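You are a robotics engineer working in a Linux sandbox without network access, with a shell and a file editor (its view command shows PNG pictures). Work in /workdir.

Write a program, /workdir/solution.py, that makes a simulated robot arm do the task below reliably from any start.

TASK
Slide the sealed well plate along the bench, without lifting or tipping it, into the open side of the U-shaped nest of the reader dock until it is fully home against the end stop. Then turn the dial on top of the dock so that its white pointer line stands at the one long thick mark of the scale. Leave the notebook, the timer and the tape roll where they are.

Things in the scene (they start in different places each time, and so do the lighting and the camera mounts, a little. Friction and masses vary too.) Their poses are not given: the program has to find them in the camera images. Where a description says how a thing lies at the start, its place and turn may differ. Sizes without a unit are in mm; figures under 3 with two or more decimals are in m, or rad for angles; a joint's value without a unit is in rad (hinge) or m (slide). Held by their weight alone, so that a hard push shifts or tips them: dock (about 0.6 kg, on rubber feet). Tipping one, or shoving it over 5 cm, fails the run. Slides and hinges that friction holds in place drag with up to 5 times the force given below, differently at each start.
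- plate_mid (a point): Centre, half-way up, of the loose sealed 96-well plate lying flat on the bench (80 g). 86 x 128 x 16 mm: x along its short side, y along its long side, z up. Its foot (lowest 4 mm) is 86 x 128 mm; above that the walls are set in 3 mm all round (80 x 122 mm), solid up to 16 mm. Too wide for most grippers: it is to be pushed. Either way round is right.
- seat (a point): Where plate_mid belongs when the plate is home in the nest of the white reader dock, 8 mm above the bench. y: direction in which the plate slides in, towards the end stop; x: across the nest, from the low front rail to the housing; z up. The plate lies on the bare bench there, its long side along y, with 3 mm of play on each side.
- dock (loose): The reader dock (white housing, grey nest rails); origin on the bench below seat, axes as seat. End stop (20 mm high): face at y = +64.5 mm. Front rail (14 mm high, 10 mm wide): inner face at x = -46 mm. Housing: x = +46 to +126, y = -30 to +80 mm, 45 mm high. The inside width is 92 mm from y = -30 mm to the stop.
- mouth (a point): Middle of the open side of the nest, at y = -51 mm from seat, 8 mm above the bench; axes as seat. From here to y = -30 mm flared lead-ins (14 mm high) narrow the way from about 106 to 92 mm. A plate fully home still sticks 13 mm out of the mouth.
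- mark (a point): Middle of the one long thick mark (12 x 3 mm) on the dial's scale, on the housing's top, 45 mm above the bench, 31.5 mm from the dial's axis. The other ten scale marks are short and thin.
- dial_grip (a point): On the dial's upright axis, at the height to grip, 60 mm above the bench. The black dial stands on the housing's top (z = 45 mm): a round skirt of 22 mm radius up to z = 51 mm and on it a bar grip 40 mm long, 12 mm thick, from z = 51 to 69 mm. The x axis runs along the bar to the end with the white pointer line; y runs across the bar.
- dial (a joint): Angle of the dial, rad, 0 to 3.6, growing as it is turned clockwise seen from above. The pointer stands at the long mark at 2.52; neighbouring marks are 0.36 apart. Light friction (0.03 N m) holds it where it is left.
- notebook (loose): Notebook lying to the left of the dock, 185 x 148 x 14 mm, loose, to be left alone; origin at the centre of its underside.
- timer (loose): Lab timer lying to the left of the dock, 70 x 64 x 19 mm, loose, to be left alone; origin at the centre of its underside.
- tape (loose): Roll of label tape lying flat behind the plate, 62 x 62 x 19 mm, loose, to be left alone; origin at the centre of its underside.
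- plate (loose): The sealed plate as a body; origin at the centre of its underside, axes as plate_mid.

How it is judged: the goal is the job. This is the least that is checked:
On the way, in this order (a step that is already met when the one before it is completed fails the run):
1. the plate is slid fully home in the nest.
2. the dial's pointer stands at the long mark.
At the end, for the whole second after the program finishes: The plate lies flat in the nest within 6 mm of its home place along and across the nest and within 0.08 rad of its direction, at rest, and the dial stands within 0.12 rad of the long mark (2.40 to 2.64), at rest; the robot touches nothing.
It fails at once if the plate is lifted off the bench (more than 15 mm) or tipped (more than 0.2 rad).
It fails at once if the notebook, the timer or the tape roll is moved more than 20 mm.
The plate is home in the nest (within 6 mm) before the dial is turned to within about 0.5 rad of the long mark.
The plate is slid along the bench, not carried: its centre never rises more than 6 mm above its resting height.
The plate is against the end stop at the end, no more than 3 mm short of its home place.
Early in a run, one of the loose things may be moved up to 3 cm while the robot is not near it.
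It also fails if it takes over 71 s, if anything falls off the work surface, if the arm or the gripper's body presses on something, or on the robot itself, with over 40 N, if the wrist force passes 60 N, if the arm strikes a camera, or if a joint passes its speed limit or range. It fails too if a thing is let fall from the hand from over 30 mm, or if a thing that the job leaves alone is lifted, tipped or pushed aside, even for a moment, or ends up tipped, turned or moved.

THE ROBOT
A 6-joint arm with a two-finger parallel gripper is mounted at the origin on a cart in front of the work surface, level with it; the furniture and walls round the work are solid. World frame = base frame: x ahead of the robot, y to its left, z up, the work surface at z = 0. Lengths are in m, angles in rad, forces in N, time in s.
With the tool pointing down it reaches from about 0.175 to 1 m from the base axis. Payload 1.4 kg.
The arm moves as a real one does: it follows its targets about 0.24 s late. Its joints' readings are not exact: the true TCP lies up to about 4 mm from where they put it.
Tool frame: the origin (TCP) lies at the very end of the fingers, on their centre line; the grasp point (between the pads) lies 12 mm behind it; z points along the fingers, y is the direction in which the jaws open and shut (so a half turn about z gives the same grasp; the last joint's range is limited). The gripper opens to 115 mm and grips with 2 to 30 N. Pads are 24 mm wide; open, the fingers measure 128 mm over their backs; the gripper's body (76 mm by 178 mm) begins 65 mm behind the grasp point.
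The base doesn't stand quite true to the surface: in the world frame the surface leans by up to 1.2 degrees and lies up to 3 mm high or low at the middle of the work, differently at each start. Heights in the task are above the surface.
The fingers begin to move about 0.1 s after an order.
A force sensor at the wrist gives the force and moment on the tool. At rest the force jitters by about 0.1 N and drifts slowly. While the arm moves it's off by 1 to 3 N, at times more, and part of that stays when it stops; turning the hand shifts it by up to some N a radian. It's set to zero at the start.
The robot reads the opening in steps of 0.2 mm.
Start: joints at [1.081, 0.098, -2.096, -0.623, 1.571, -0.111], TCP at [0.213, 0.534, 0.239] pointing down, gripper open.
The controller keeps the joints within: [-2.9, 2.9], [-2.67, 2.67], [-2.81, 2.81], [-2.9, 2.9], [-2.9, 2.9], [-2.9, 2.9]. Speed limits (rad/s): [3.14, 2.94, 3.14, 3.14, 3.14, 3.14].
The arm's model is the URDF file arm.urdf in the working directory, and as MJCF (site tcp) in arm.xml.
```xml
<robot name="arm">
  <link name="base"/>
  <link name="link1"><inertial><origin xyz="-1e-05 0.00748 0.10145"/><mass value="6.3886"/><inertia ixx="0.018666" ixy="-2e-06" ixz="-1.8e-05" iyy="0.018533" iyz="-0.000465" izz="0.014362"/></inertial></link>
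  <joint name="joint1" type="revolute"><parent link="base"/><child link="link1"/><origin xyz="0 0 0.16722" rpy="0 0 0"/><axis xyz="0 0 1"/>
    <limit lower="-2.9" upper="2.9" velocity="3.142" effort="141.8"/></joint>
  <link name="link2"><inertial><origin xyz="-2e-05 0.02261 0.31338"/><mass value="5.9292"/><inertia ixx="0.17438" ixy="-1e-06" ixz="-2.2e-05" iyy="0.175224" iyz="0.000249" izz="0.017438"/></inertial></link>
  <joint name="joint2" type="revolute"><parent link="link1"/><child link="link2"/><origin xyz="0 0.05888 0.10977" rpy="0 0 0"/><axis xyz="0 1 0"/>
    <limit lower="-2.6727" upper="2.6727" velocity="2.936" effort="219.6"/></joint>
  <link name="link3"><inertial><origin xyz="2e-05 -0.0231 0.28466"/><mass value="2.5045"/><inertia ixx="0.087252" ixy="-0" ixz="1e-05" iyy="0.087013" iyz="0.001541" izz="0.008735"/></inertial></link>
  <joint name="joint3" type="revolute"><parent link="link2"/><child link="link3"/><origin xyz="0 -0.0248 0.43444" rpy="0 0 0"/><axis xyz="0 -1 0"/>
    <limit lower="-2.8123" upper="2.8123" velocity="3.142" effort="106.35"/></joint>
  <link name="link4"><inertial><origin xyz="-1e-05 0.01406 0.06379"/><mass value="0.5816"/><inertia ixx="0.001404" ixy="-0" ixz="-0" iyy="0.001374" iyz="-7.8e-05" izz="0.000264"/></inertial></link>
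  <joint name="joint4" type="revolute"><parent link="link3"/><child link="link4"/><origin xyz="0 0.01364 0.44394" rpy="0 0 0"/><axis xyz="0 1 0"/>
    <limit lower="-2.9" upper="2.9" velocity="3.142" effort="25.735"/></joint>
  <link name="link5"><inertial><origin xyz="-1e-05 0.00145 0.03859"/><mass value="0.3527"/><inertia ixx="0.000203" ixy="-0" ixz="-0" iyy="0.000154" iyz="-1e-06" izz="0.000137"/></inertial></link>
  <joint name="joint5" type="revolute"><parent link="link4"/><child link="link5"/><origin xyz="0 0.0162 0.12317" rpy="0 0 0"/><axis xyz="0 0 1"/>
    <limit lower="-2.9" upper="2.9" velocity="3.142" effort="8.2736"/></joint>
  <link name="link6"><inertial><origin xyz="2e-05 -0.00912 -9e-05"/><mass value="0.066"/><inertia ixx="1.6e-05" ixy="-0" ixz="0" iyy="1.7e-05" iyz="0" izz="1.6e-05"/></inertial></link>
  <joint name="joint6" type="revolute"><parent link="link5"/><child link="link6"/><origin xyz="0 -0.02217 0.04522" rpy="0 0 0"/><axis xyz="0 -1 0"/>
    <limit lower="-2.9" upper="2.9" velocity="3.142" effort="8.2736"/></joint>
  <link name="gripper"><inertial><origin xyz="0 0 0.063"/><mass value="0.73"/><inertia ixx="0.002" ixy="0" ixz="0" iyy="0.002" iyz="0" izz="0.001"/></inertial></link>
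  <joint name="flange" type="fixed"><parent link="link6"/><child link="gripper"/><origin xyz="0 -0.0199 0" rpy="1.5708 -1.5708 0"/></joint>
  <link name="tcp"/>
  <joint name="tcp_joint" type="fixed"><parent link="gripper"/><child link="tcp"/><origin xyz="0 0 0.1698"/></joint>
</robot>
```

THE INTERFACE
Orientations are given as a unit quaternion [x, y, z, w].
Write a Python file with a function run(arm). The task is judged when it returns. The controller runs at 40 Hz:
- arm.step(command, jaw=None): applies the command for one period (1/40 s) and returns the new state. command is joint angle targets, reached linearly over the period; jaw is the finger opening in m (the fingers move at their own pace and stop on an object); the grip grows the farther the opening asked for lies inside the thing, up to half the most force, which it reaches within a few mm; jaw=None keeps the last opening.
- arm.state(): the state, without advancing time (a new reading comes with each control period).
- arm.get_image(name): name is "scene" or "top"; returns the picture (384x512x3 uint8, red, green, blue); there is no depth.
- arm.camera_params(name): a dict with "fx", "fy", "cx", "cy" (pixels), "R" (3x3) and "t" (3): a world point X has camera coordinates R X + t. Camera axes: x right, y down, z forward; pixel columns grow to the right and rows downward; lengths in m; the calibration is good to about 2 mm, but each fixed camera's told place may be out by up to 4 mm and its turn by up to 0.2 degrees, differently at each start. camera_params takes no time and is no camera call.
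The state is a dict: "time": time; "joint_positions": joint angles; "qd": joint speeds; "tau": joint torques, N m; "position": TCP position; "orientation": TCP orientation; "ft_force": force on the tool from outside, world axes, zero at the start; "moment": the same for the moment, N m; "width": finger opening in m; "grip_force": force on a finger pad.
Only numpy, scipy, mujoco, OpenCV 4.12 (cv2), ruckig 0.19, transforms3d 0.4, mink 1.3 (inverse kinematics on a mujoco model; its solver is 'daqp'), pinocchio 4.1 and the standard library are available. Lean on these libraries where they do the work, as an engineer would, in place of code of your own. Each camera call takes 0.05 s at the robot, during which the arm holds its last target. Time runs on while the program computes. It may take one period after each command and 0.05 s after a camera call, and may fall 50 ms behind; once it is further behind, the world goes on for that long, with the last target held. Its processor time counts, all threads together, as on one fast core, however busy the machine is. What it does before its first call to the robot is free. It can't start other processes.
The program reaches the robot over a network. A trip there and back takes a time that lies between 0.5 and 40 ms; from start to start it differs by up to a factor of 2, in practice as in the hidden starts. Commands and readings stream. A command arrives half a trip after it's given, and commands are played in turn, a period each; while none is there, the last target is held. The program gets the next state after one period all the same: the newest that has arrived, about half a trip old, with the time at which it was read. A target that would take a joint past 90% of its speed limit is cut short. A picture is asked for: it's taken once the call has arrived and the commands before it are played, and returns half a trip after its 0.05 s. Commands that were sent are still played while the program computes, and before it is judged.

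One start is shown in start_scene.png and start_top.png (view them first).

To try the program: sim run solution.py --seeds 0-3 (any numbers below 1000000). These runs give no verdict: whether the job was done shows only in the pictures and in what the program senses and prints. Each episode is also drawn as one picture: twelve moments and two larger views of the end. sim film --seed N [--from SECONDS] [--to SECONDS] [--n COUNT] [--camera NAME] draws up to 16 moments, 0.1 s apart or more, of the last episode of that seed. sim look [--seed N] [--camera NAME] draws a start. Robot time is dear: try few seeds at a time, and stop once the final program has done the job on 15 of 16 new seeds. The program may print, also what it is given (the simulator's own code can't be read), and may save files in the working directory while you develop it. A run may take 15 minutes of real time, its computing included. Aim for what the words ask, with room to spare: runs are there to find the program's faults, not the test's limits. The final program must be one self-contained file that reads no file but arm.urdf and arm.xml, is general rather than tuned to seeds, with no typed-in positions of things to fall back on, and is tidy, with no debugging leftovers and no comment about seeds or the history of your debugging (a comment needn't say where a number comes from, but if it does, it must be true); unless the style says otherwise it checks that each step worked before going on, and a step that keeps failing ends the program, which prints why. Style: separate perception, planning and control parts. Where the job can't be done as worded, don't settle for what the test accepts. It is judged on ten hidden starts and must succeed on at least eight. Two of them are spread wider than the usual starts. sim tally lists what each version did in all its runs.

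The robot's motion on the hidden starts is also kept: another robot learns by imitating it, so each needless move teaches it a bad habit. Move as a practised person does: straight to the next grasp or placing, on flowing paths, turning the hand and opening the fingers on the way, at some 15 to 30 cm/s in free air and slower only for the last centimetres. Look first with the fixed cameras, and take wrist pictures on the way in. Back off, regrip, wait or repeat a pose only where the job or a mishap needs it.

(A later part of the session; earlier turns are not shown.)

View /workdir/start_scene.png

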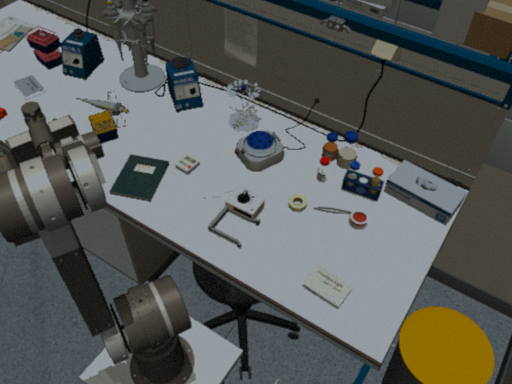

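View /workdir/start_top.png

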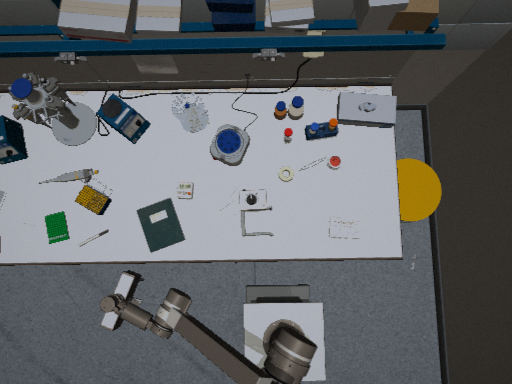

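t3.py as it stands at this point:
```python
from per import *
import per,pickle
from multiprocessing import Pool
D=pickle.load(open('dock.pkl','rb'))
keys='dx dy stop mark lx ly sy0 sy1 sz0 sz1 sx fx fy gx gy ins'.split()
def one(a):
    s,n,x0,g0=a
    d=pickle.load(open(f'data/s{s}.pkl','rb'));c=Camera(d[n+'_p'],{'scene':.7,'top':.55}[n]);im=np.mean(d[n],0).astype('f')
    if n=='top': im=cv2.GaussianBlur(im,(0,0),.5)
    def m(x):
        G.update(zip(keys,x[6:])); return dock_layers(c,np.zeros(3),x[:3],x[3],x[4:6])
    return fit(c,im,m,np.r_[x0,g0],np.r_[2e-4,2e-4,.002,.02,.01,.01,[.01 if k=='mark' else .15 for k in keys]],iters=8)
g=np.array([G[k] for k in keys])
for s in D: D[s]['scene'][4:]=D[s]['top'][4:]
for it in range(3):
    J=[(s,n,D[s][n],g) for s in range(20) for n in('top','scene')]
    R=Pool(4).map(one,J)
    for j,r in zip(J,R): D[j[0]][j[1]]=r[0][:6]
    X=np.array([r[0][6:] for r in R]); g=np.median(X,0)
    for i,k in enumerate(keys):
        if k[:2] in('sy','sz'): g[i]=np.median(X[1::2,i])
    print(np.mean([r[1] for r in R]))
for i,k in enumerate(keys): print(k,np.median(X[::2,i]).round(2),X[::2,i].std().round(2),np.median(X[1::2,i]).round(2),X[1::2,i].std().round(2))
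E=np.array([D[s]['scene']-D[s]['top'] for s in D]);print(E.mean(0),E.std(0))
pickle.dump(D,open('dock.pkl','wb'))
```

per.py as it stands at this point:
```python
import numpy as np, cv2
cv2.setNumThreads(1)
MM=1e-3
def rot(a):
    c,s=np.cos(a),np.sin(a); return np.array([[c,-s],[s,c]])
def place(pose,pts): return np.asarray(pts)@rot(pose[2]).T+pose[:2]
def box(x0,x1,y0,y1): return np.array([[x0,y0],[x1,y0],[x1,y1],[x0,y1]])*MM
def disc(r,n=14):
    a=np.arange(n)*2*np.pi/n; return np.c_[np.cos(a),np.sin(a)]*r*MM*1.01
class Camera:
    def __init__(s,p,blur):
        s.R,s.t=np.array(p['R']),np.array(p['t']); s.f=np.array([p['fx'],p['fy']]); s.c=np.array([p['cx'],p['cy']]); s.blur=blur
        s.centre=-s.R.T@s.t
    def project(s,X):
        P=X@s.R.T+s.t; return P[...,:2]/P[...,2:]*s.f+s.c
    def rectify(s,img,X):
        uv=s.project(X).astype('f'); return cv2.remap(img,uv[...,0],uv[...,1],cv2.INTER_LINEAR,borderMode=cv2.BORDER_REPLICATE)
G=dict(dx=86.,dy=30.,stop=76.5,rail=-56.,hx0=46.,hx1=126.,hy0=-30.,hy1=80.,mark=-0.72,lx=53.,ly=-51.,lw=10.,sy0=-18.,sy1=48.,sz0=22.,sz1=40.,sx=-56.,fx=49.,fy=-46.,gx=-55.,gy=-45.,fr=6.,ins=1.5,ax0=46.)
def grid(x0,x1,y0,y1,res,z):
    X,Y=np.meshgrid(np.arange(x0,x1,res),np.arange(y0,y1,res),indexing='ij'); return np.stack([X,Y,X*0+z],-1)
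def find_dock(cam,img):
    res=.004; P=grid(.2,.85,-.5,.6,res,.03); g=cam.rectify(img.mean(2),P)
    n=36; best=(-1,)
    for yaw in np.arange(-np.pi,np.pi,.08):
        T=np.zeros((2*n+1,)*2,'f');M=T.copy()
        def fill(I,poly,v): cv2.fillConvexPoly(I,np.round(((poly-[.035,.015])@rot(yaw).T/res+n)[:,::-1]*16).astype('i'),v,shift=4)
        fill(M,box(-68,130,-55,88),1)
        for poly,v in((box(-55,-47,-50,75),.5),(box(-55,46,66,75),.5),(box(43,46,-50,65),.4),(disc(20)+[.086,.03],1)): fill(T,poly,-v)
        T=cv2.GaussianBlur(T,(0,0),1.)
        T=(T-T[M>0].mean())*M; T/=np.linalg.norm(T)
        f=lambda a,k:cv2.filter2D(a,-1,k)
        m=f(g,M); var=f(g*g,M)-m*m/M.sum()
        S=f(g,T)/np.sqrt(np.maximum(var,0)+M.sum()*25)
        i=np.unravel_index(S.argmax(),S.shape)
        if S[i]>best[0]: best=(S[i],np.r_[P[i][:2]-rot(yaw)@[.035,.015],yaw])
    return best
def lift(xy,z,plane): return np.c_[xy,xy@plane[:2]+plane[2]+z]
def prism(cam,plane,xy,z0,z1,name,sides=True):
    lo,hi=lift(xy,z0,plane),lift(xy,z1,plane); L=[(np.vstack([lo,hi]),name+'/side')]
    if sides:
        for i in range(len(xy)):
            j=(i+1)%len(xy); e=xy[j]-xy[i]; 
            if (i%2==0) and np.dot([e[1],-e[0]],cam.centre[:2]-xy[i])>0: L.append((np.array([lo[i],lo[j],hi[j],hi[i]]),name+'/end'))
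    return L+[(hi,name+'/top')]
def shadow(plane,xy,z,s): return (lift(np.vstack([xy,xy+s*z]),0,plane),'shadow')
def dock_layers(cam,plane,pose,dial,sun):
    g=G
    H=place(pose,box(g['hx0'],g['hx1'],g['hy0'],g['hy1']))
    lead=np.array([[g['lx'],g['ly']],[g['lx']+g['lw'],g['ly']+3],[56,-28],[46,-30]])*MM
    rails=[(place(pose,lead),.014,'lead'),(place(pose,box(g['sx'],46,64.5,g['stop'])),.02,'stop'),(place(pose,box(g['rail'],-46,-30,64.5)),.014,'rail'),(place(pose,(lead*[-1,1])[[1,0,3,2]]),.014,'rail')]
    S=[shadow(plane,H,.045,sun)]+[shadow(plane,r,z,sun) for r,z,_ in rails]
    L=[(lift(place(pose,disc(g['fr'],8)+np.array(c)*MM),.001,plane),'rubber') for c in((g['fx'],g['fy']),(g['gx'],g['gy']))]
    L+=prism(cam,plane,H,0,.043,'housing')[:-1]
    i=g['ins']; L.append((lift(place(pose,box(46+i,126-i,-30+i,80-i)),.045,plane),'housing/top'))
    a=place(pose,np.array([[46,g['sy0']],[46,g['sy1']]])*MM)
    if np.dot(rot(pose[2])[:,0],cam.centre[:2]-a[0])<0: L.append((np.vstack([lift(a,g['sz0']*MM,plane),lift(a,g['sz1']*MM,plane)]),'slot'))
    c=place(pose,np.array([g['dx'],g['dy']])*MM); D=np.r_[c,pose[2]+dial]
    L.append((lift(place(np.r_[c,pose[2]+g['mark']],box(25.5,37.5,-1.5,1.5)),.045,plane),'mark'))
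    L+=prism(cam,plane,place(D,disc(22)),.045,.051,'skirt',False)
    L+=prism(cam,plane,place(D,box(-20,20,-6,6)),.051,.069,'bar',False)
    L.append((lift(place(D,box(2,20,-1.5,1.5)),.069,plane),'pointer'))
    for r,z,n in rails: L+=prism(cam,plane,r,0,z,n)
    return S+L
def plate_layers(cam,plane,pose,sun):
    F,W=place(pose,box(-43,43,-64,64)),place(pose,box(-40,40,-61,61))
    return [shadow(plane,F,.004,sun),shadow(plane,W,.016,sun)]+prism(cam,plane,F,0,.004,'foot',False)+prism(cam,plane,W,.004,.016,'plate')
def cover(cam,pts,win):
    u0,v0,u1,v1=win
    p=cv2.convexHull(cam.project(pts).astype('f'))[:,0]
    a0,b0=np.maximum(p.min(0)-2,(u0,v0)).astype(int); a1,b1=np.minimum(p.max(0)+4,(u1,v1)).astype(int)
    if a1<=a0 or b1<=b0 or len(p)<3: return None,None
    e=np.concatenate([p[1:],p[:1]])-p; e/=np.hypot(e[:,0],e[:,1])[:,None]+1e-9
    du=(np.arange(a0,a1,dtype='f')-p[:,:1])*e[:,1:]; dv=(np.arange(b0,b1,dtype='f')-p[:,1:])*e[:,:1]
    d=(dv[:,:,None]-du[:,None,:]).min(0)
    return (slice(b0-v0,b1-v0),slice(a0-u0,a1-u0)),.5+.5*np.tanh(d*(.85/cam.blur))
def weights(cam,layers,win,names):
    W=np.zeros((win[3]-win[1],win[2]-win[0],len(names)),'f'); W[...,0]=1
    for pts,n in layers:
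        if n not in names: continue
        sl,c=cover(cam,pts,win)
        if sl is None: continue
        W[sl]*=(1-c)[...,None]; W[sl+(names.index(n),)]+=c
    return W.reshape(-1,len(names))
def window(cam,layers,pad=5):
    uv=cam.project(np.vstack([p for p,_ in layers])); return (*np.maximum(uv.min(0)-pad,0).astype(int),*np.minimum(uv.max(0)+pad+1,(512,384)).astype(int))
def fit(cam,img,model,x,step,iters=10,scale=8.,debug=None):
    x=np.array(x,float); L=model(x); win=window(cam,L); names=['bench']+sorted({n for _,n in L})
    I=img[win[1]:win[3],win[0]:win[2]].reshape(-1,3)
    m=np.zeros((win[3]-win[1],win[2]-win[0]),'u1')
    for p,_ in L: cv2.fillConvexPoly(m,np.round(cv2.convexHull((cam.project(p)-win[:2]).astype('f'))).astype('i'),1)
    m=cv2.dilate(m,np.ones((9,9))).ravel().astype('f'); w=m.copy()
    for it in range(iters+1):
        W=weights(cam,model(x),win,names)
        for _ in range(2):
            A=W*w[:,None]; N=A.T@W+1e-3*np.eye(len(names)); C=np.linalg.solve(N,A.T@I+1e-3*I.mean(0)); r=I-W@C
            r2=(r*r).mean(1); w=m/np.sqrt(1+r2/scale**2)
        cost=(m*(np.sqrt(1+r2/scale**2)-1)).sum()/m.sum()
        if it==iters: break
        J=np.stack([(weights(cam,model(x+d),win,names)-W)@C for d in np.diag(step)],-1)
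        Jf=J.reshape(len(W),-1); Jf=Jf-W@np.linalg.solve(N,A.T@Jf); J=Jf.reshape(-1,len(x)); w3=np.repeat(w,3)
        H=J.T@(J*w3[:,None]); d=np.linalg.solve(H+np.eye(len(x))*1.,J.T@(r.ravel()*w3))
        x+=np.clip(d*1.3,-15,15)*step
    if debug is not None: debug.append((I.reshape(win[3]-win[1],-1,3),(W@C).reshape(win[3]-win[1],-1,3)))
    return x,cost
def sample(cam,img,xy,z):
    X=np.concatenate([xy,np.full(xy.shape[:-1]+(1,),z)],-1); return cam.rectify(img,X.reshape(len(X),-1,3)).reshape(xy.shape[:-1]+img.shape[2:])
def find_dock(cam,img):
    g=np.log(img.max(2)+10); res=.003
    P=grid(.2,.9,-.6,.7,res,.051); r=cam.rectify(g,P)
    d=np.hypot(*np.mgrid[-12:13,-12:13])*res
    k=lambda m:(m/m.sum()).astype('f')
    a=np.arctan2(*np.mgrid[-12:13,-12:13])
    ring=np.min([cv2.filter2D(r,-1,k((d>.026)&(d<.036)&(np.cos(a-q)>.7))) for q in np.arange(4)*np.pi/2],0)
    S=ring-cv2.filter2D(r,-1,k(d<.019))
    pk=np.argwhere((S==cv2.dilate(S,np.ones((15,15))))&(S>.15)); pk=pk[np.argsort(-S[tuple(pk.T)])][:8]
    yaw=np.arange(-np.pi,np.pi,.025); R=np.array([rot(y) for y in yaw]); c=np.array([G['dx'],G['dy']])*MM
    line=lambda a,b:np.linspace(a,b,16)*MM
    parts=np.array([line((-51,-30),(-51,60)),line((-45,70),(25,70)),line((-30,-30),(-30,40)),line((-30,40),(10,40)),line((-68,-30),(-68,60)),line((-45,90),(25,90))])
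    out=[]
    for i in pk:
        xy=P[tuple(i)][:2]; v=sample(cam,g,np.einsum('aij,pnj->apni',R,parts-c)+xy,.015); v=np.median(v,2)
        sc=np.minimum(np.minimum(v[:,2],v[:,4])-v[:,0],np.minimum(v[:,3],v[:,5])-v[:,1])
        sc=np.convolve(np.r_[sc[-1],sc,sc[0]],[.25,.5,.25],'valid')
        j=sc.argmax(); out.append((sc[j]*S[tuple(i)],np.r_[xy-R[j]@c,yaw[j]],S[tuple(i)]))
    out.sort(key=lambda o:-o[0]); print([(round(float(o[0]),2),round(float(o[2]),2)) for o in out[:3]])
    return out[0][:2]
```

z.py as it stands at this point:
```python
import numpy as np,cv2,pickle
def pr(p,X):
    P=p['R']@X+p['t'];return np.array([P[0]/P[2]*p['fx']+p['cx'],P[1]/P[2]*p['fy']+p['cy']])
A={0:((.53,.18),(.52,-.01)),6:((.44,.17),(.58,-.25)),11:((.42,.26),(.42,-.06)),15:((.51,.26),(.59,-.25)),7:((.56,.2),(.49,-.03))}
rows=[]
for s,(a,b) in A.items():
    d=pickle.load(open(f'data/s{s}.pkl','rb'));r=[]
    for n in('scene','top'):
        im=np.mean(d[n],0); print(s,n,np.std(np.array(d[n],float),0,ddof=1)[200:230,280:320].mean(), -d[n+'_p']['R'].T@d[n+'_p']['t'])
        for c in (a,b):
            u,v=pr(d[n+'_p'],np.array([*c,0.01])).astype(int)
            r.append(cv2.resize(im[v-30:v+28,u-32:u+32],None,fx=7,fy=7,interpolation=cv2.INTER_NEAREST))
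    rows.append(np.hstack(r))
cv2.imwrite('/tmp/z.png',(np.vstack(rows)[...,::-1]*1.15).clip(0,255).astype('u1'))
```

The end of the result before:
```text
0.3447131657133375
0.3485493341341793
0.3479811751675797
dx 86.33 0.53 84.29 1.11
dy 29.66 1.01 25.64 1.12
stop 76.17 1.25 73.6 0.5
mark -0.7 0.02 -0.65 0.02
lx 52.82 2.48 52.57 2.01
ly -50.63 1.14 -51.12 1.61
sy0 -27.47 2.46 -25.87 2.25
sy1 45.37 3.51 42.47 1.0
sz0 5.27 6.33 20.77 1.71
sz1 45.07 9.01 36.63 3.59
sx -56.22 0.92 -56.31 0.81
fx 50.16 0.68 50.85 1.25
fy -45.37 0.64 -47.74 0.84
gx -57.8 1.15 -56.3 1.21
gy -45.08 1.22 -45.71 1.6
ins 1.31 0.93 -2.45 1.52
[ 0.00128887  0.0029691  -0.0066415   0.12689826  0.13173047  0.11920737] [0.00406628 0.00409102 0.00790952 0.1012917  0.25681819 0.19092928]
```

```bash
cd /workdir; cat > t3.py <<'E'
from per import *
import per,pickle
from multiprocessing import Pool
D=pickle.load(open('dock.pkl','rb'))
G.update(mark=-.71,sy0=-26,sy1=43,sz0=21,sz1=37,fx=50.5,fy=-46,gx=-57,gy=-45,ins=0,stop=75.)
keys='dx dy stop sx rail hx1 hy0 hy1 ins'.split()
g0=[G[k] for k in keys]
def one(a):
    s,n,x0,gam,bl=a
    d=pickle.load(open(f'data/s{s}.pkl','rb'));c=Camera(d[n+'_p'],bl);im=np.mean(d[n],0).astype('f')
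    im=(im/128)**gam*128/gam
    if n=='top': im=cv2.GaussianBlur(im,(0,0),.5)
    def m(x):
        G.update(zip(keys,x[6:])); return dock_layers(c,np.zeros(3),x[:3],x[3],x[4:6])
    return fit(c,im,m,np.r_[x0,g0],np.r_[2e-4,2e-4,.002,.02,.01,.01,[.15 for k in keys]],iters=10)
print(keys)
for n in('top','scene'):
  for gam,bl in((1,.45),(1,.6),(1,.8),(2.2,.45),(2.2,.6),(2.2,.8)):
    R=Pool(4).map(one,[(s,n,np.r_[D[s][n][:3],D[s]['top'][3:]],gam,bl) for s in range(20)])
    X=np.array([r[0] for r in R]); print(n,gam,bl,np.mean([r[1] for r in R]).round(3),np.median(X[:,6:],0).round(1),np.mean([X[s,:3]-D[s]['top'][:3] for s in range(20)],0).round(4))
E
export OMP_NUM_THREADS=1; python t3.py
```

```text
['dx', 'dy', 'stop', 'sx', 'rail', 'hx1', 'hy0', 'hy1', 'ins']
top 1 0.45 0.307 [ 86.4  29.6  76.2 -56.2 -56.2 125.3 -28.5  78.1   2. ] [-0.      0.0002 -0.0015]
top 1 0.6 0.294 [ 86.5  29.4  75.7 -55.8 -56.3 124.9 -28.5  78.3   1.5] [-0.0001  0.0004 -0.0014]
top 1 0.8 0.319 [ 86.6  29.4  75.8 -55.6 -56.8 124.3 -28.9  78.    0.6] [-0.0003  0.0004 -0.0006]
top 2.2 0.45 0.376 [ 86.7  29.7  76.5 -56.4 -56.3 125.6 -28.5  78.7   2.4] [ 0.0001  0.0002 -0.0022]
top 2.2 0.6 0.361 [ 86.7  29.6  76.  -55.9 -56.3 125.4 -28.6  78.7   2. ] [-0.      0.0003 -0.0023]
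top 2.2 0.8 0.39 [ 86.9  29.6  76.3 -55.6 -56.8 125.  -28.9  78.4   1.2] [-0.0002  0.0003 -0.0019]
scene 1 0.45 0.385 [ 84.8  27.   74.8 -56.4 -54.9 123.7 -27.7  75.4  -1.1] [ 0.001   0.0024 -0.0099]
scene 1 0.6 0.36 [ 84.6  26.7  74.3 -56.4 -54.7 123.1 -28.1  75.6  -1.3] [ 0.0009  0.0026 -0.0114]
scene 1 0.8 0.366 [ 84.7  26.3  73.8 -56.  -54.7 123.2 -27.8  75.5  -1.6] [ 0.0008  0.0028 -0.0128]
scene 2.2 0.45 0.314 [ 8.530e+01  2.810e+01  7.560e+01 -5.630e+01 -5.540e+01  1.241e+02
 -2.770e+01  7.700e+01  1.000e-01] [ 0.0009  0.0018 -0.0113]
scene 2.2 0.6 0.291 [ 8.520e+01  2.790e+01  7.520e+01 -5.600e+01 -5.520e+01  1.233e+02
 -2.780e+01  7.710e+01  1.000e-01] [ 0.0007  0.0018 -0.0125]
scene 2.2 0.8 0.3 [ 85.5  27.9  74.6 -55.6 -55.3 123.4 -27.9  76.9   0.2] [ 0.0003  0.0019 -0.014 ]
```

```bash
cd /workdir; python - <<'E'
s=open('per.py').read()
s=s.replace("def grid(","G.update(mark=-.71,sy0=-26,sy1=43,sz0=21,sz1=37,fx=50.5,fy=-46,gx=-57,gy=-45,ins=1.,stop=76.,hx1=125,hy0=-29,hy1=79)\ndef grid(",1)
s=s.replace("L+=prism(cam,plane,H,0,.043,'housing')[:-1]","L+=prism(cam,plane,H,0,.041,'housing')[:-1]").replace("box(46+i,126-i,-30+i,80-i)),.045","box(46+1.5,126-2.5,-30+2,80-2.5)),.0445")
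s+='''
def prep(img,n):
    im=np.asarray(img,'f')
    if n=='top': return cv2.GaussianBlur(im,(0,0),.5)
    k=np.median(im[150:300,200:400]); return (im/k)**2.2*70
def find_plate(cam,img,dock):
    res=.003; P=grid(.2,.85,-.55,.45,res,.016); r=cam.rectify(np.log(img+1)/2.2,P)
    r=r-np.median(r[40:-60,30:-30].reshape(-1,3),0); 
    lum=r.mean(2,keepdims=True); r=np.ascontiguousarray(lum+2.5*(r-lum))
    loc=(P[...,:2]-dock[:2])@rot(dock[2]); free=~((loc[...,0]>-.07)&(loc[...,0]<.18)&(loc[...,1]>-.07)&(loc[...,1]<.13))
    r=np.dstack([r,free.astype('f')])
    h,w=r.shape[:2]; n=int(np.hypot(h,w)); out=[]
    for yaw in np.arange(0,np.pi,np.pi/40):
        R=rot(yaw); A=np.c_[R,np.array([h,w])/2-R@[n/2,n/2]]
        q=cv2.warpAffine(r,A[::-1][:,[1,0,2]],(n,n),flags=cv2.INTER_LINEAR|cv2.WARP_INVERSE_MAP); fr=q[...,3]; q=np.ascontiguousarray(q[...,:3])
        sh=lambda a,k,ax:np.roll(a,-k,ax)
        nm=lambda a:np.sqrt(cv2.transform(a*a,np.full((1,3),1/3)))
        bx,by=cv2.blur(q,(35,1)),cv2.blur(q,(1,21))
        ex,ey=nm(sh(bx,1,0)-sh(bx,-1,0)),nm(sh(by,1,1)-sh(by,-1,1))
        f=lambda e,k:cv2.dilate(e/(e+.04),np.ones(k,'u1'))*.5+.5*e/(e+.04)
        ex,ey=f(ex,(3,1)),f(ey,(1,3))
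        S=(sh(ex,13,0)*sh(ex,-13,0)*sh(ey,20,1)*sh(ey,-20,1))**.25
        dev=np.minimum(nm(q),.6); inner=cv2.blur(dev,(35,21)); a,b=cv2.blur(dev,(65,51)),cv2.blur(dev,(53,39))
        outer=(a*65*51-b*53*39)/(65*51-53*39)
        S=(S-outer-2*np.maximum(inner-.25,0))*(fr>.5)
        i=np.unravel_index(S.argmax(),S.shape); out.append((S[i],np.r_[P[0,0,:2]+(A@[*i,1])*res,yaw]))
    out.sort(key=lambda o:-o[0]); o2=[o for o in out if np.linalg.norm(o[1][:2]-out[0][1][:2])>.04]
    return out[0],o2[0]
'''
open('per.py','w').write(s)
E
cat > t4.py <<'E'
from per import *
import pickle,time
D=pickle.load(open('dock.pkl','rb'));ims=[];E=[];PL={}
for s in range(20):
    d=pickle.load(open(f'data/s{s}.pkl','rb'))
    cams={'scene':Camera(d['scene_p'],.65),'top':Camera(d['top_p'],.6)}
    im={n:prep(d[n][0],n) for n in cams};pl=np.zeros(3)
    for n in('top','scene'):
        c=cams[n];D[s][n]=fit(c,im[n],lambda x:dock_layers(c,pl,x[:3],x[3],x[4:6]),np.r_[D[s][n][:3],D[s]['top'][3:]],[2e-4,2e-4,.002,.02,.01,.01])[0]
    t=time.time();a,b=find_plate(cams['scene'],im['scene'],D[s]['top']);t=time.time()-t
    dbg=[];o={}
    for n in('scene','top'):
        c=cams[n];o[n]=fit(c,im[n],lambda x:plate_layers(c,pl,x[:3],x[3:5]),np.r_[a[1] if n=='scene' else o['scene'][:3]+D[s]['top'][:3]-D[s]['scene'][:3],D[s]['scene'][4:]],[2e-4,2e-4,.002,.01,.01],debug=dbg,scale=4)[0]
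    e=D[s]['scene'][:3]-D[s]['top'][:3];E.append(np.r_[e,o['scene'][:3]-o['top'][:3]]);PL[s]=o
    print(s,round(t,2),a[0].round(2),b[0].round(2),a[1].round(3),o['scene'].round(3),D[s]['scene'][4:].round(2),(E[-1]*1e3).round(1))
    ims.append(np.hstack([cv2.resize(a*g,(190,170),interpolation=cv2.INTER_NEAREST) for k,g in zip(dbg,(2.5,1)) for a in k]))
print(np.mean(E,0),np.std(E,0));pickle.dump((D,PL),open('both.pkl','wb'))
cv2.imwrite('/tmp/z.png',np.vstack([np.hstack(ims[i:i+2]) for i in range(0,20,2)])[...,::-1].clip(0,255).astype('u1'))
E
export OMP_NUM_THREADS=1; python t4.py
```

View /tmp/z.png

```text
0 0.79 0.76 0.74 [0.64  0.397 0.157] [ 0.626  0.398  0.447  0.127 -0.379] [ 0.   -0.17] [  -3.     3.   -20.6    8.1   -7.3 -226.1]
1 0.7 0.79 0.74 [ 0.501 -0.23   2.827] [ 0.513 -0.233  2.792 -0.648  0.42 ] [-0.14  0.16] [ 4.3 -3.5 -7.   4.2 -2.3  5.8]
2 0.62 0.75 0.74 [0.772 0.002 1.571] [ 0.772  0.003  1.606 -0.059 -0.295] [-0.05 -0.46] [ -4.4   5.7 -10.9  -4.6   5.6  13.8]
3 0.63 0.78 0.76 [ 0.463 -0.114  2.749] [ 0.471 -0.12   2.704  1.26   0.526] [0.63 0.42] [-0.9  2.4 -2.7 -3.3  0.3 -1.1]
4 0.61 0.76 0.71 [ 0.512 -0.074  2.985] [ 0.524 -0.077  2.99  -0.406  0.115] [-0.03  0.07] [ 1.2  2.  -7.9  2.5  2.3  6.5]
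5 0.65 0.77 0.75 [ 0.4   -0.094  0.   ] [ 0.402 -0.096 -0.006  1.41   0.686] [0.31 0.21] [  0.8   1.6  -7.6 -10.6   1.   -0. ]
6 0.6 0.72 0.71 [ 0.786 -0.223  2.042] [ 0.785 -0.224  2.018  0.039 -0.274] [-0.19  0.06] [   3.5    7.   -14.7   13.8   20.8 -164.2]
7 0.61 0.75 0.73 [ 0.776 -0.014  1.649] [ 0.779 -0.01   1.581 -0.181  0.287] [-0.21  0.08] [ -4.6   0.7 -12.8  -4.5  -0.3  -1.4]
8 0.62 0.79 0.72 [ 0.519 -0.211  3.063] [ 0.529 -0.214  3.05   0.08  -0.095] [ 0.04 -0.08] [ 6.8  0.3 -3.   6.5 -0.4 -0.8]
9 0.63 0.79 0.76 [ 0.576 -0.12   0.55 ] [ 0.584 -0.111  0.625 -0.666  0.16 ] [-0.26  0.01] [ -5.2   4.4  -4.4  -8.2   1.9 -10.3]
10 0.6 0.73 0.7 [ 0.783 -0.225  1.963] [ 0.784 -0.224  1.969  0.126 -0.281] [0.3  0.17] [  4.2   3.1 -16.6  13.9   1.3 123.4]
11 0.64 0.8 0.7 [ 0.395 -0.071  0.079] [ 0.408 -0.064  0.076 -0.931 -0.922] [-0.59 -0.56] [-3.  -2.6 -1.2 -6.4 -5.1 15.8]
12 0.61 0.76 0.74 [ 0.53  -0.114  2.985] [ 0.542 -0.117  2.947 -0.726  0.458] [-0.26  0.49] [-1.3 -5.9 -3.2  0.1 -5.   1.1]
13 0.62 0.79 0.74 [ 0.525 -0.109  2.827] [ 0.534 -0.114  2.814 -0.604  0.209] [-0.25  0.02] [ -1.3   2.7 -11.7  -4.   -0.4 -15.4]
14 0.63 0.7 0.68 [ 0.787 -0.217  1.963] [ 0.788 -0.216  1.987  0.245  0.318] [0.39 0.27] [ 2.   0.3 -2.  13.  -1.6 44.5]
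15 0.64 0.74 0.74 [ 0.772 -0.23   2.042] [ 0.774 -0.229  2.032  0.    -0.317] [ 0.06 -0.08] [  2.7  -2.8 -15.1   0.7  -4.5  -5. ]
16 0.62 0.75 0.73 [ 0.789 -0.222  1.963] [ 0.789 -0.222  1.951 -0.152  0.588] [-0.13  0.16] [  5.2   8.4 -11.5   6.9   5.7  14.6]
17 0.58 0.79 0.71 [ 0.455 -0.254  3.063] [ 0.465 -0.256  2.997 -0.368  0.214] [-0.16  0.02] [  2.9   2.5  -5.6   1.    0.7 -14.5]
18 0.59 0.78 0.7 [ 0.456 -0.199  0.   ] [ 0.457 -0.201 -0.033  1.538  0.49 ] [0.59 0.46] [  2.2  -5.5 -11.3  -8.7  -6.9  16.8]
19 0.59 0.75 0.74 [ 0.47  -0.046  0.157] [ 0.472 -0.046  0.147  1.497  0.747] [0.46 0.29] [-10.   -5.4  -9.3 -17.   -3.7 -11.7]
[ 1.11199169e-04  9.24653435e-04 -8.96109895e-03  1.74230834e-04
  9.62122708e-05 -1.04133098e-02] [0.00411677 0.0040083  0.00527344 0.00832322 0.00592763 0.06886447]
```

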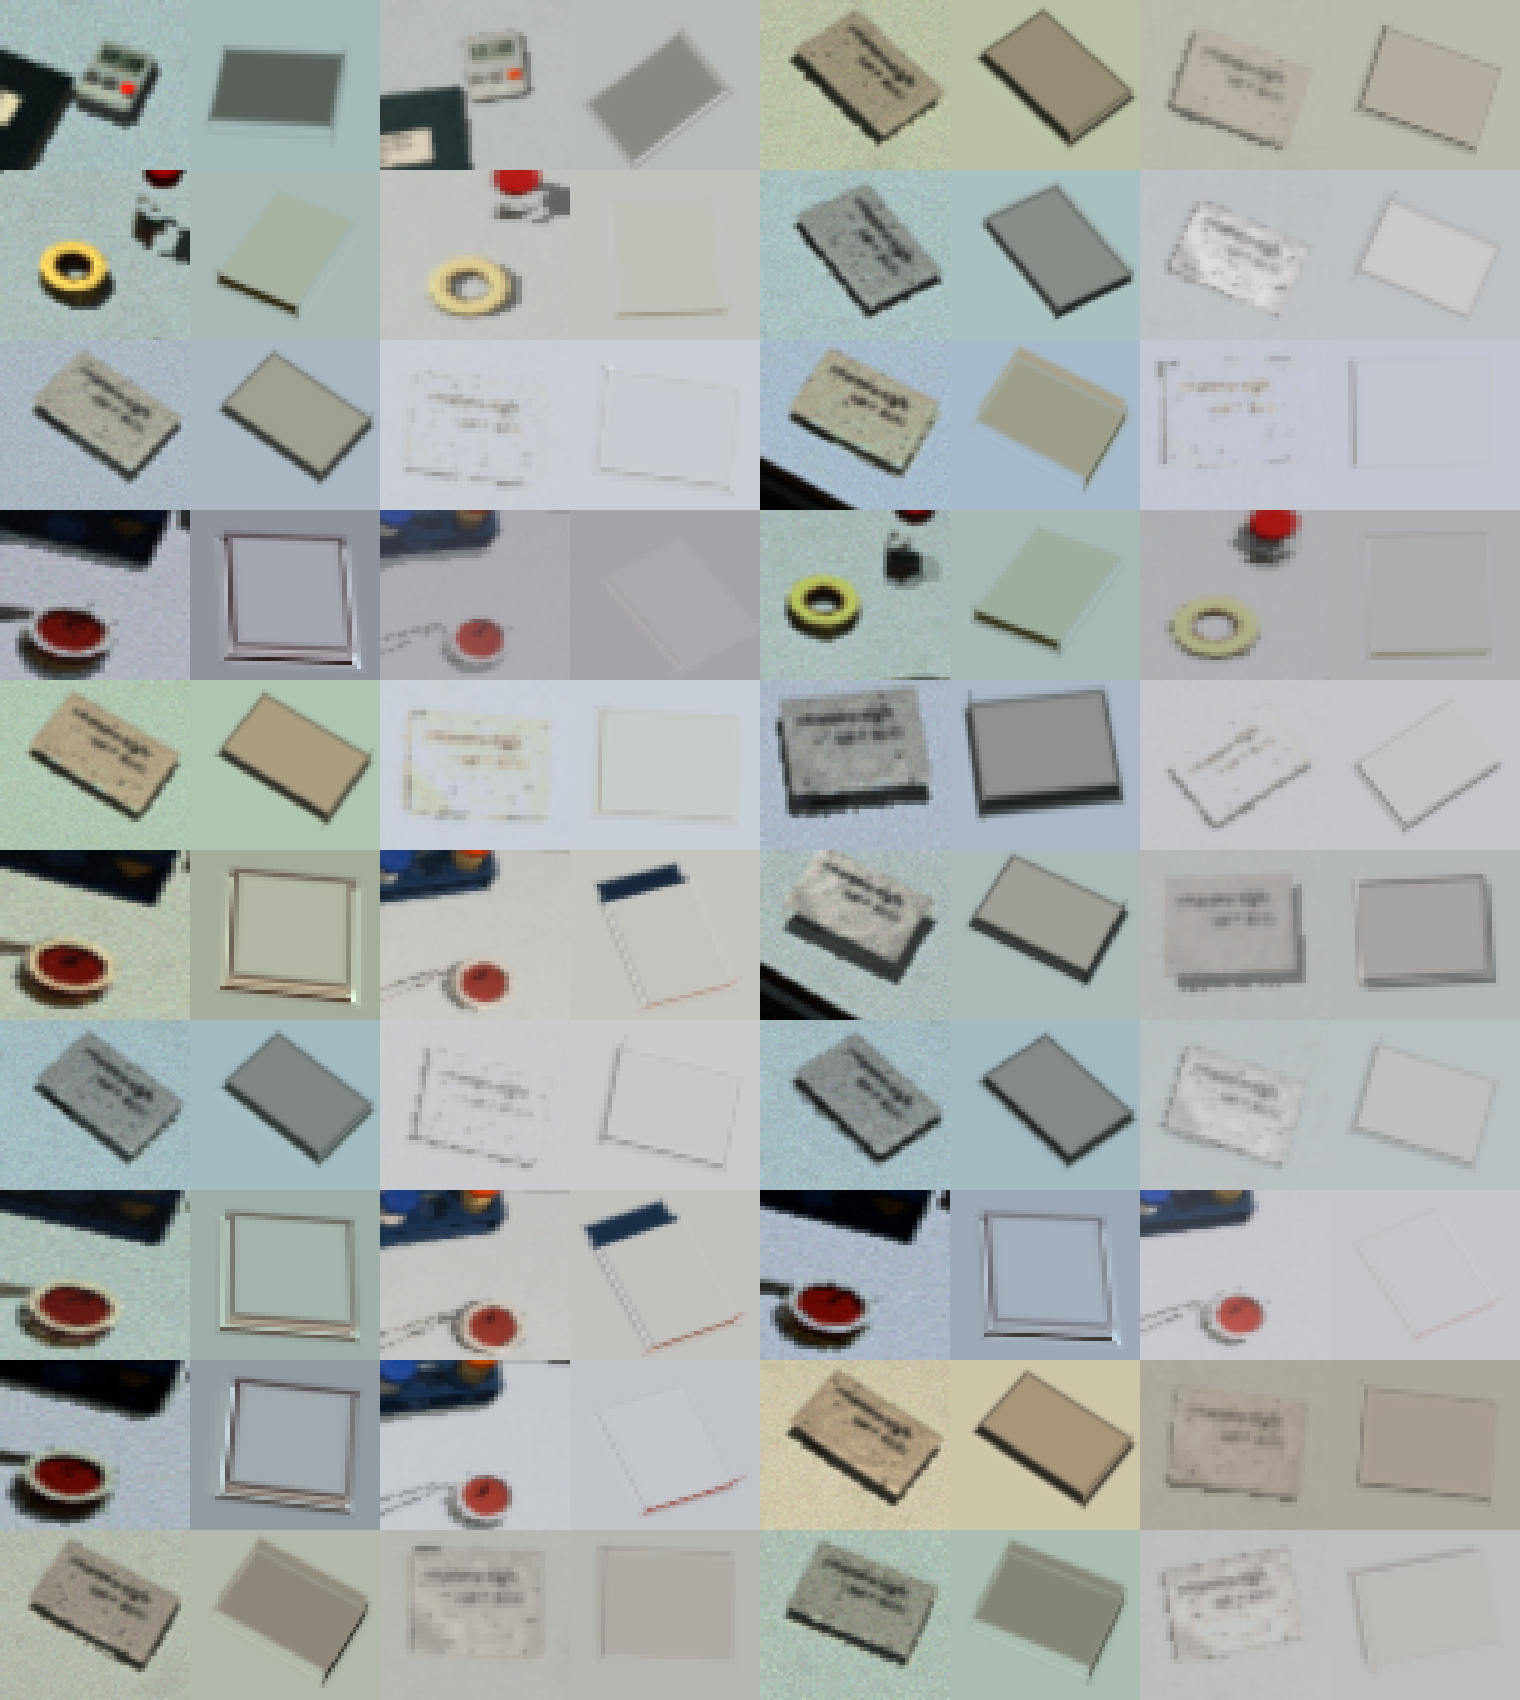

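```bash
cd /workdir; cat >> per.py <<'E'
def find_plate(cam,img,dock,dbg=None):
    res=.004; P=grid(.2,.85,-.6,.45,res,.010); r=cam.rectify(np.log(cv2.GaussianBlur(img,(0,0),.8)+1)/2.2,P)
    X=(P[...,:2]-[.5,0]).reshape(-1,2); B=np.c_[np.ones(len(X)),X,X*X,X[:,0]*X[:,1]].astype('f'); v=r.reshape(-1,3)
    d=v-np.median(r[35:-50,35:-25].reshape(-1,3),0)
    for tol in(.06,.04,.025):
        k=np.abs(d).max(1)<tol; d=v-B@np.linalg.lstsq(B[k][::3],v[k][::3],rcond=None)[0]
    d=d.reshape(r.shape); lum=d.mean(2); chroma=np.linalg.norm(d-lum[...,None],axis=2)
    dev=np.hypot(lum,1.5*chroma); other=np.clip(dev/.02-.7,0,1).astype('f')
    pale=other*np.clip((.45-np.abs(lum))/.15,0,1)*np.clip((.25-chroma)/.08,0,1)
    loc=(P[...,:2]-dock[:2])@rot(dock[2]); on=((loc[...,0]>-.06)&(loc[...,0]<.16)&(loc[...,1]>-.055)&(loc[...,1]<.11))
    pale[on]=0; other[on]=.3
    if dbg is not None: dbg.append(np.hstack([pale,other])[::-1,::-1]*255)
    out=[]; g=np.stack(np.mgrid[-24:25,-24:25],-1)*res
    for yaw in np.arange(-np.pi/2,np.pi/2,np.pi/36):
        e=(np.abs(g@rot(yaw))-[.044,.064]).max(2)
        a=np.clip(.5-e/res,0,1); b=np.clip(.5-(e-.016)/res,0,1)-np.clip(.5-(e-.003)/res,0,1)
        S=cv2.filter2D(pale.astype('f'),-1,a/a.sum())-cv2.filter2D(other,-1,b/b.sum())
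        i=np.unravel_index(S.argmax(),S.shape); out.append((S[i],np.r_[P[i][:2],yaw])); S[max(i[0]-18,0):i[0]+18,max(i[1]-18,0):i[1]+18]=0
        i=np.unravel_index(S.argmax(),S.shape); out.append((S[i],np.r_[P[i][:2],yaw]))
    out.sort(key=lambda o:-o[0]); o2=[o for o in out if np.linalg.norm(o[1][:2]-out[0][1][:2])>.05]
    return out[0],o2[0]
E
cat > t4.py <<'E'
from per import *
import pickle,time
D,_=pickle.load(open('both.pkl','rb'));ims=[];E=[];PL={};dbg=[];AV={'scene':0,'top':0}
for s in range(20):
    d=pickle.load(open(f'data/s{s}.pkl','rb'))
    cams={'scene':Camera(d['scene_p'],.65),'top':Camera(d['top_p'],.6)}
    im={n:prep(d[n][0],n) for n in cams};pl=np.zeros(3)
    t=time.time();a,b=find_plate(cams['scene'],im['scene'],D[s]['top'],dbg);t=time.time()-t
    c=cams['scene']
    R=[fit(c,im['scene'],lambda x:plate_layers(c,pl,x[:3],x[3:5]),np.r_[a[1]+[dx,dy,0],D[s]['top'][4:]],[2e-4,2e-4,.002,.01,.01],scale=4) for dx in(0,.005) for dy in(-.003,.003)]
    x=min(R,key=lambda r:r[1])[0];PL[s]=x
    print(s,round(t,2),a[0].round(2),b[0].round(2),a[1].round(3),x.round(3),np.ptp([r[0][:3] for r in R],axis=0).round(4))
    for n in cams:
        P=grid(.07,-.07,.09,-.09,-.00025,0)[...,:2]
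        AV[n]=AV[n]+sample(cams[n],np.mean(d[n],0).astype('f'),place(x[:3]+(D[s][n][:3]-D[s]['scene'][:3])*[1,1,0],P),.016)/20
pickle.dump((D,PL),open('both.pkl','wb'))
cv2.imwrite('/tmp/z.png',np.vstack([np.hstack(dbg[i:i+4]) for i in range(0,20,4)]))
A=np.hstack([(a-a[10,10].mean())*3+170 for a in AV.values()]).copy()
for k in(0,720): cv2.rectangle(A,(k+116,120),(k+604,440),(255,0,0))
cv2.imwrite('/tmp/z2.png',A[...,::-1].clip(0,255).astype('u1'))
E
export OMP_NUM_THREADS=1; python t4.py
```

View /tmp/z.png

View /tmp/z2.png

```text
0 1.77 0.69 0.39 [ 0.516 -0.008  0.698] [ 0.514 -0.012  0.672  0.63   0.272] [0.0098 0.0099 0.0045]
1 1.31 0.7 0.32 [ 0.516 -0.236 -0.349] [ 0.521 -0.234 -0.359 -0.6    0.219] [0.0049 0.0008 0.002 ]
2 1.29 0.74 0.42 [ 0.52  -0.092 -0.524] [ 0.523 -0.091 -0.513 -0.575 -1.059] [0.0001 0.0006 0.001 ]
3 1.28 0.75 0.39 [ 0.476 -0.116 -0.436] [ 0.477 -0.119 -0.437 -0.094  0.08 ] [0.0017 0.002  0.0023]
4 1.32 0.74 0.58 [ 0.524 -0.076 -0.175] [ 0.524 -0.077 -0.152  0.452 -0.183] [0.0071 0.0032 0.0009]
5 1.33 0.77 0.52 [ 0.412 -0.092 -0.   ] [ 0.412 -0.094  0.003  0.292  0.484] [0.006  0.0035 0.0027]
6 1.29 0.76 0.51 [ 0.572 -0.252 -0.087] [ 0.584 -0.251 -0.061 -0.834 -0.066] [0.0121 0.002  0.0008]
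7 1.31 0.69 0.4 [ 0.492 -0.032  0.524] [ 0.486 -0.035  0.511  0.115 -0.058] [0.0115 0.0069 0.0021]
8 1.3 0.73 0.46 [ 0.532 -0.212 -0.087] [ 0.529 -0.214 -0.091  0.015 -0.432] [0.0075 0.002  0.0017]
9 1.25 0.65 0.34 [ 0.592 -0.108  0.611] [ 0.592 -0.107  0.629 -0.631 -0.384] [0.0001 0.0001 0.0006]
10 1.27 0.82 0.66 [ 0.48  -0.264  0.175] [ 0.478 -0.263  0.204  0.025  0.221] [0.     0.0004 0.0002]
11 1.27 0.59 0.51 [ 0.42  -0.06   0.087] [ 0.424 -0.052  0.066 -1.307 -1.017] [0.0026 0.0084 0.0016]
12 1.26 0.71 0.38 [ 0.544 -0.116 -0.175] [ 0.542 -0.117 -0.194  0.039  0.467] [0.0062 0.0013 0.0015]
13 1.28 0.65 0.54 [ 0.536 -0.112 -0.349] [ 0.534 -0.114 -0.328 -0.172  0.071] [0.0059 0.0022 0.0017]
14 1.28 0.86 0.59 [ 0.42  -0.248  0.175] [ 0.418 -0.247  0.168  0.173  0.399] [0.0058 0.0037 0.0129]
15 1.3 0.76 0.54 [ 0.588 -0.248 -0.087] [ 0.584 -0.25  -0.101  0.189 -0.222] [0.0143 0.0024 0.001 ]
16 1.28 0.7 0.3 [ 0.508 -0.156  0.349] [ 0.504 -0.158  0.322  0.351  0.196] [0.0116 0.0042 0.0027]
17 1.28 0.7 0.56 [ 0.468 -0.256 -0.175] [ 0.465 -0.257 -0.145 -0.016 -0.107] [0.0074 0.0009 0.0024]
18 1.29 0.78 0.46 [ 0.468 -0.2   -0.   ] [ 0.468 -0.201 -0.026  0.143  0.65 ] [0.0056 0.0025 0.0032]
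19 1.28 0.75 0.53 [ 0.484 -0.044  0.175] [ 0.482 -0.044  0.15  -0.048  0.559] [0.0003 0.001  0.0011]
[ WARN:0@36.962] global loadsave.cpp:1063 imwrite_ Unsupported depth image for selected encoder is fallbacked to CV_8U.
```

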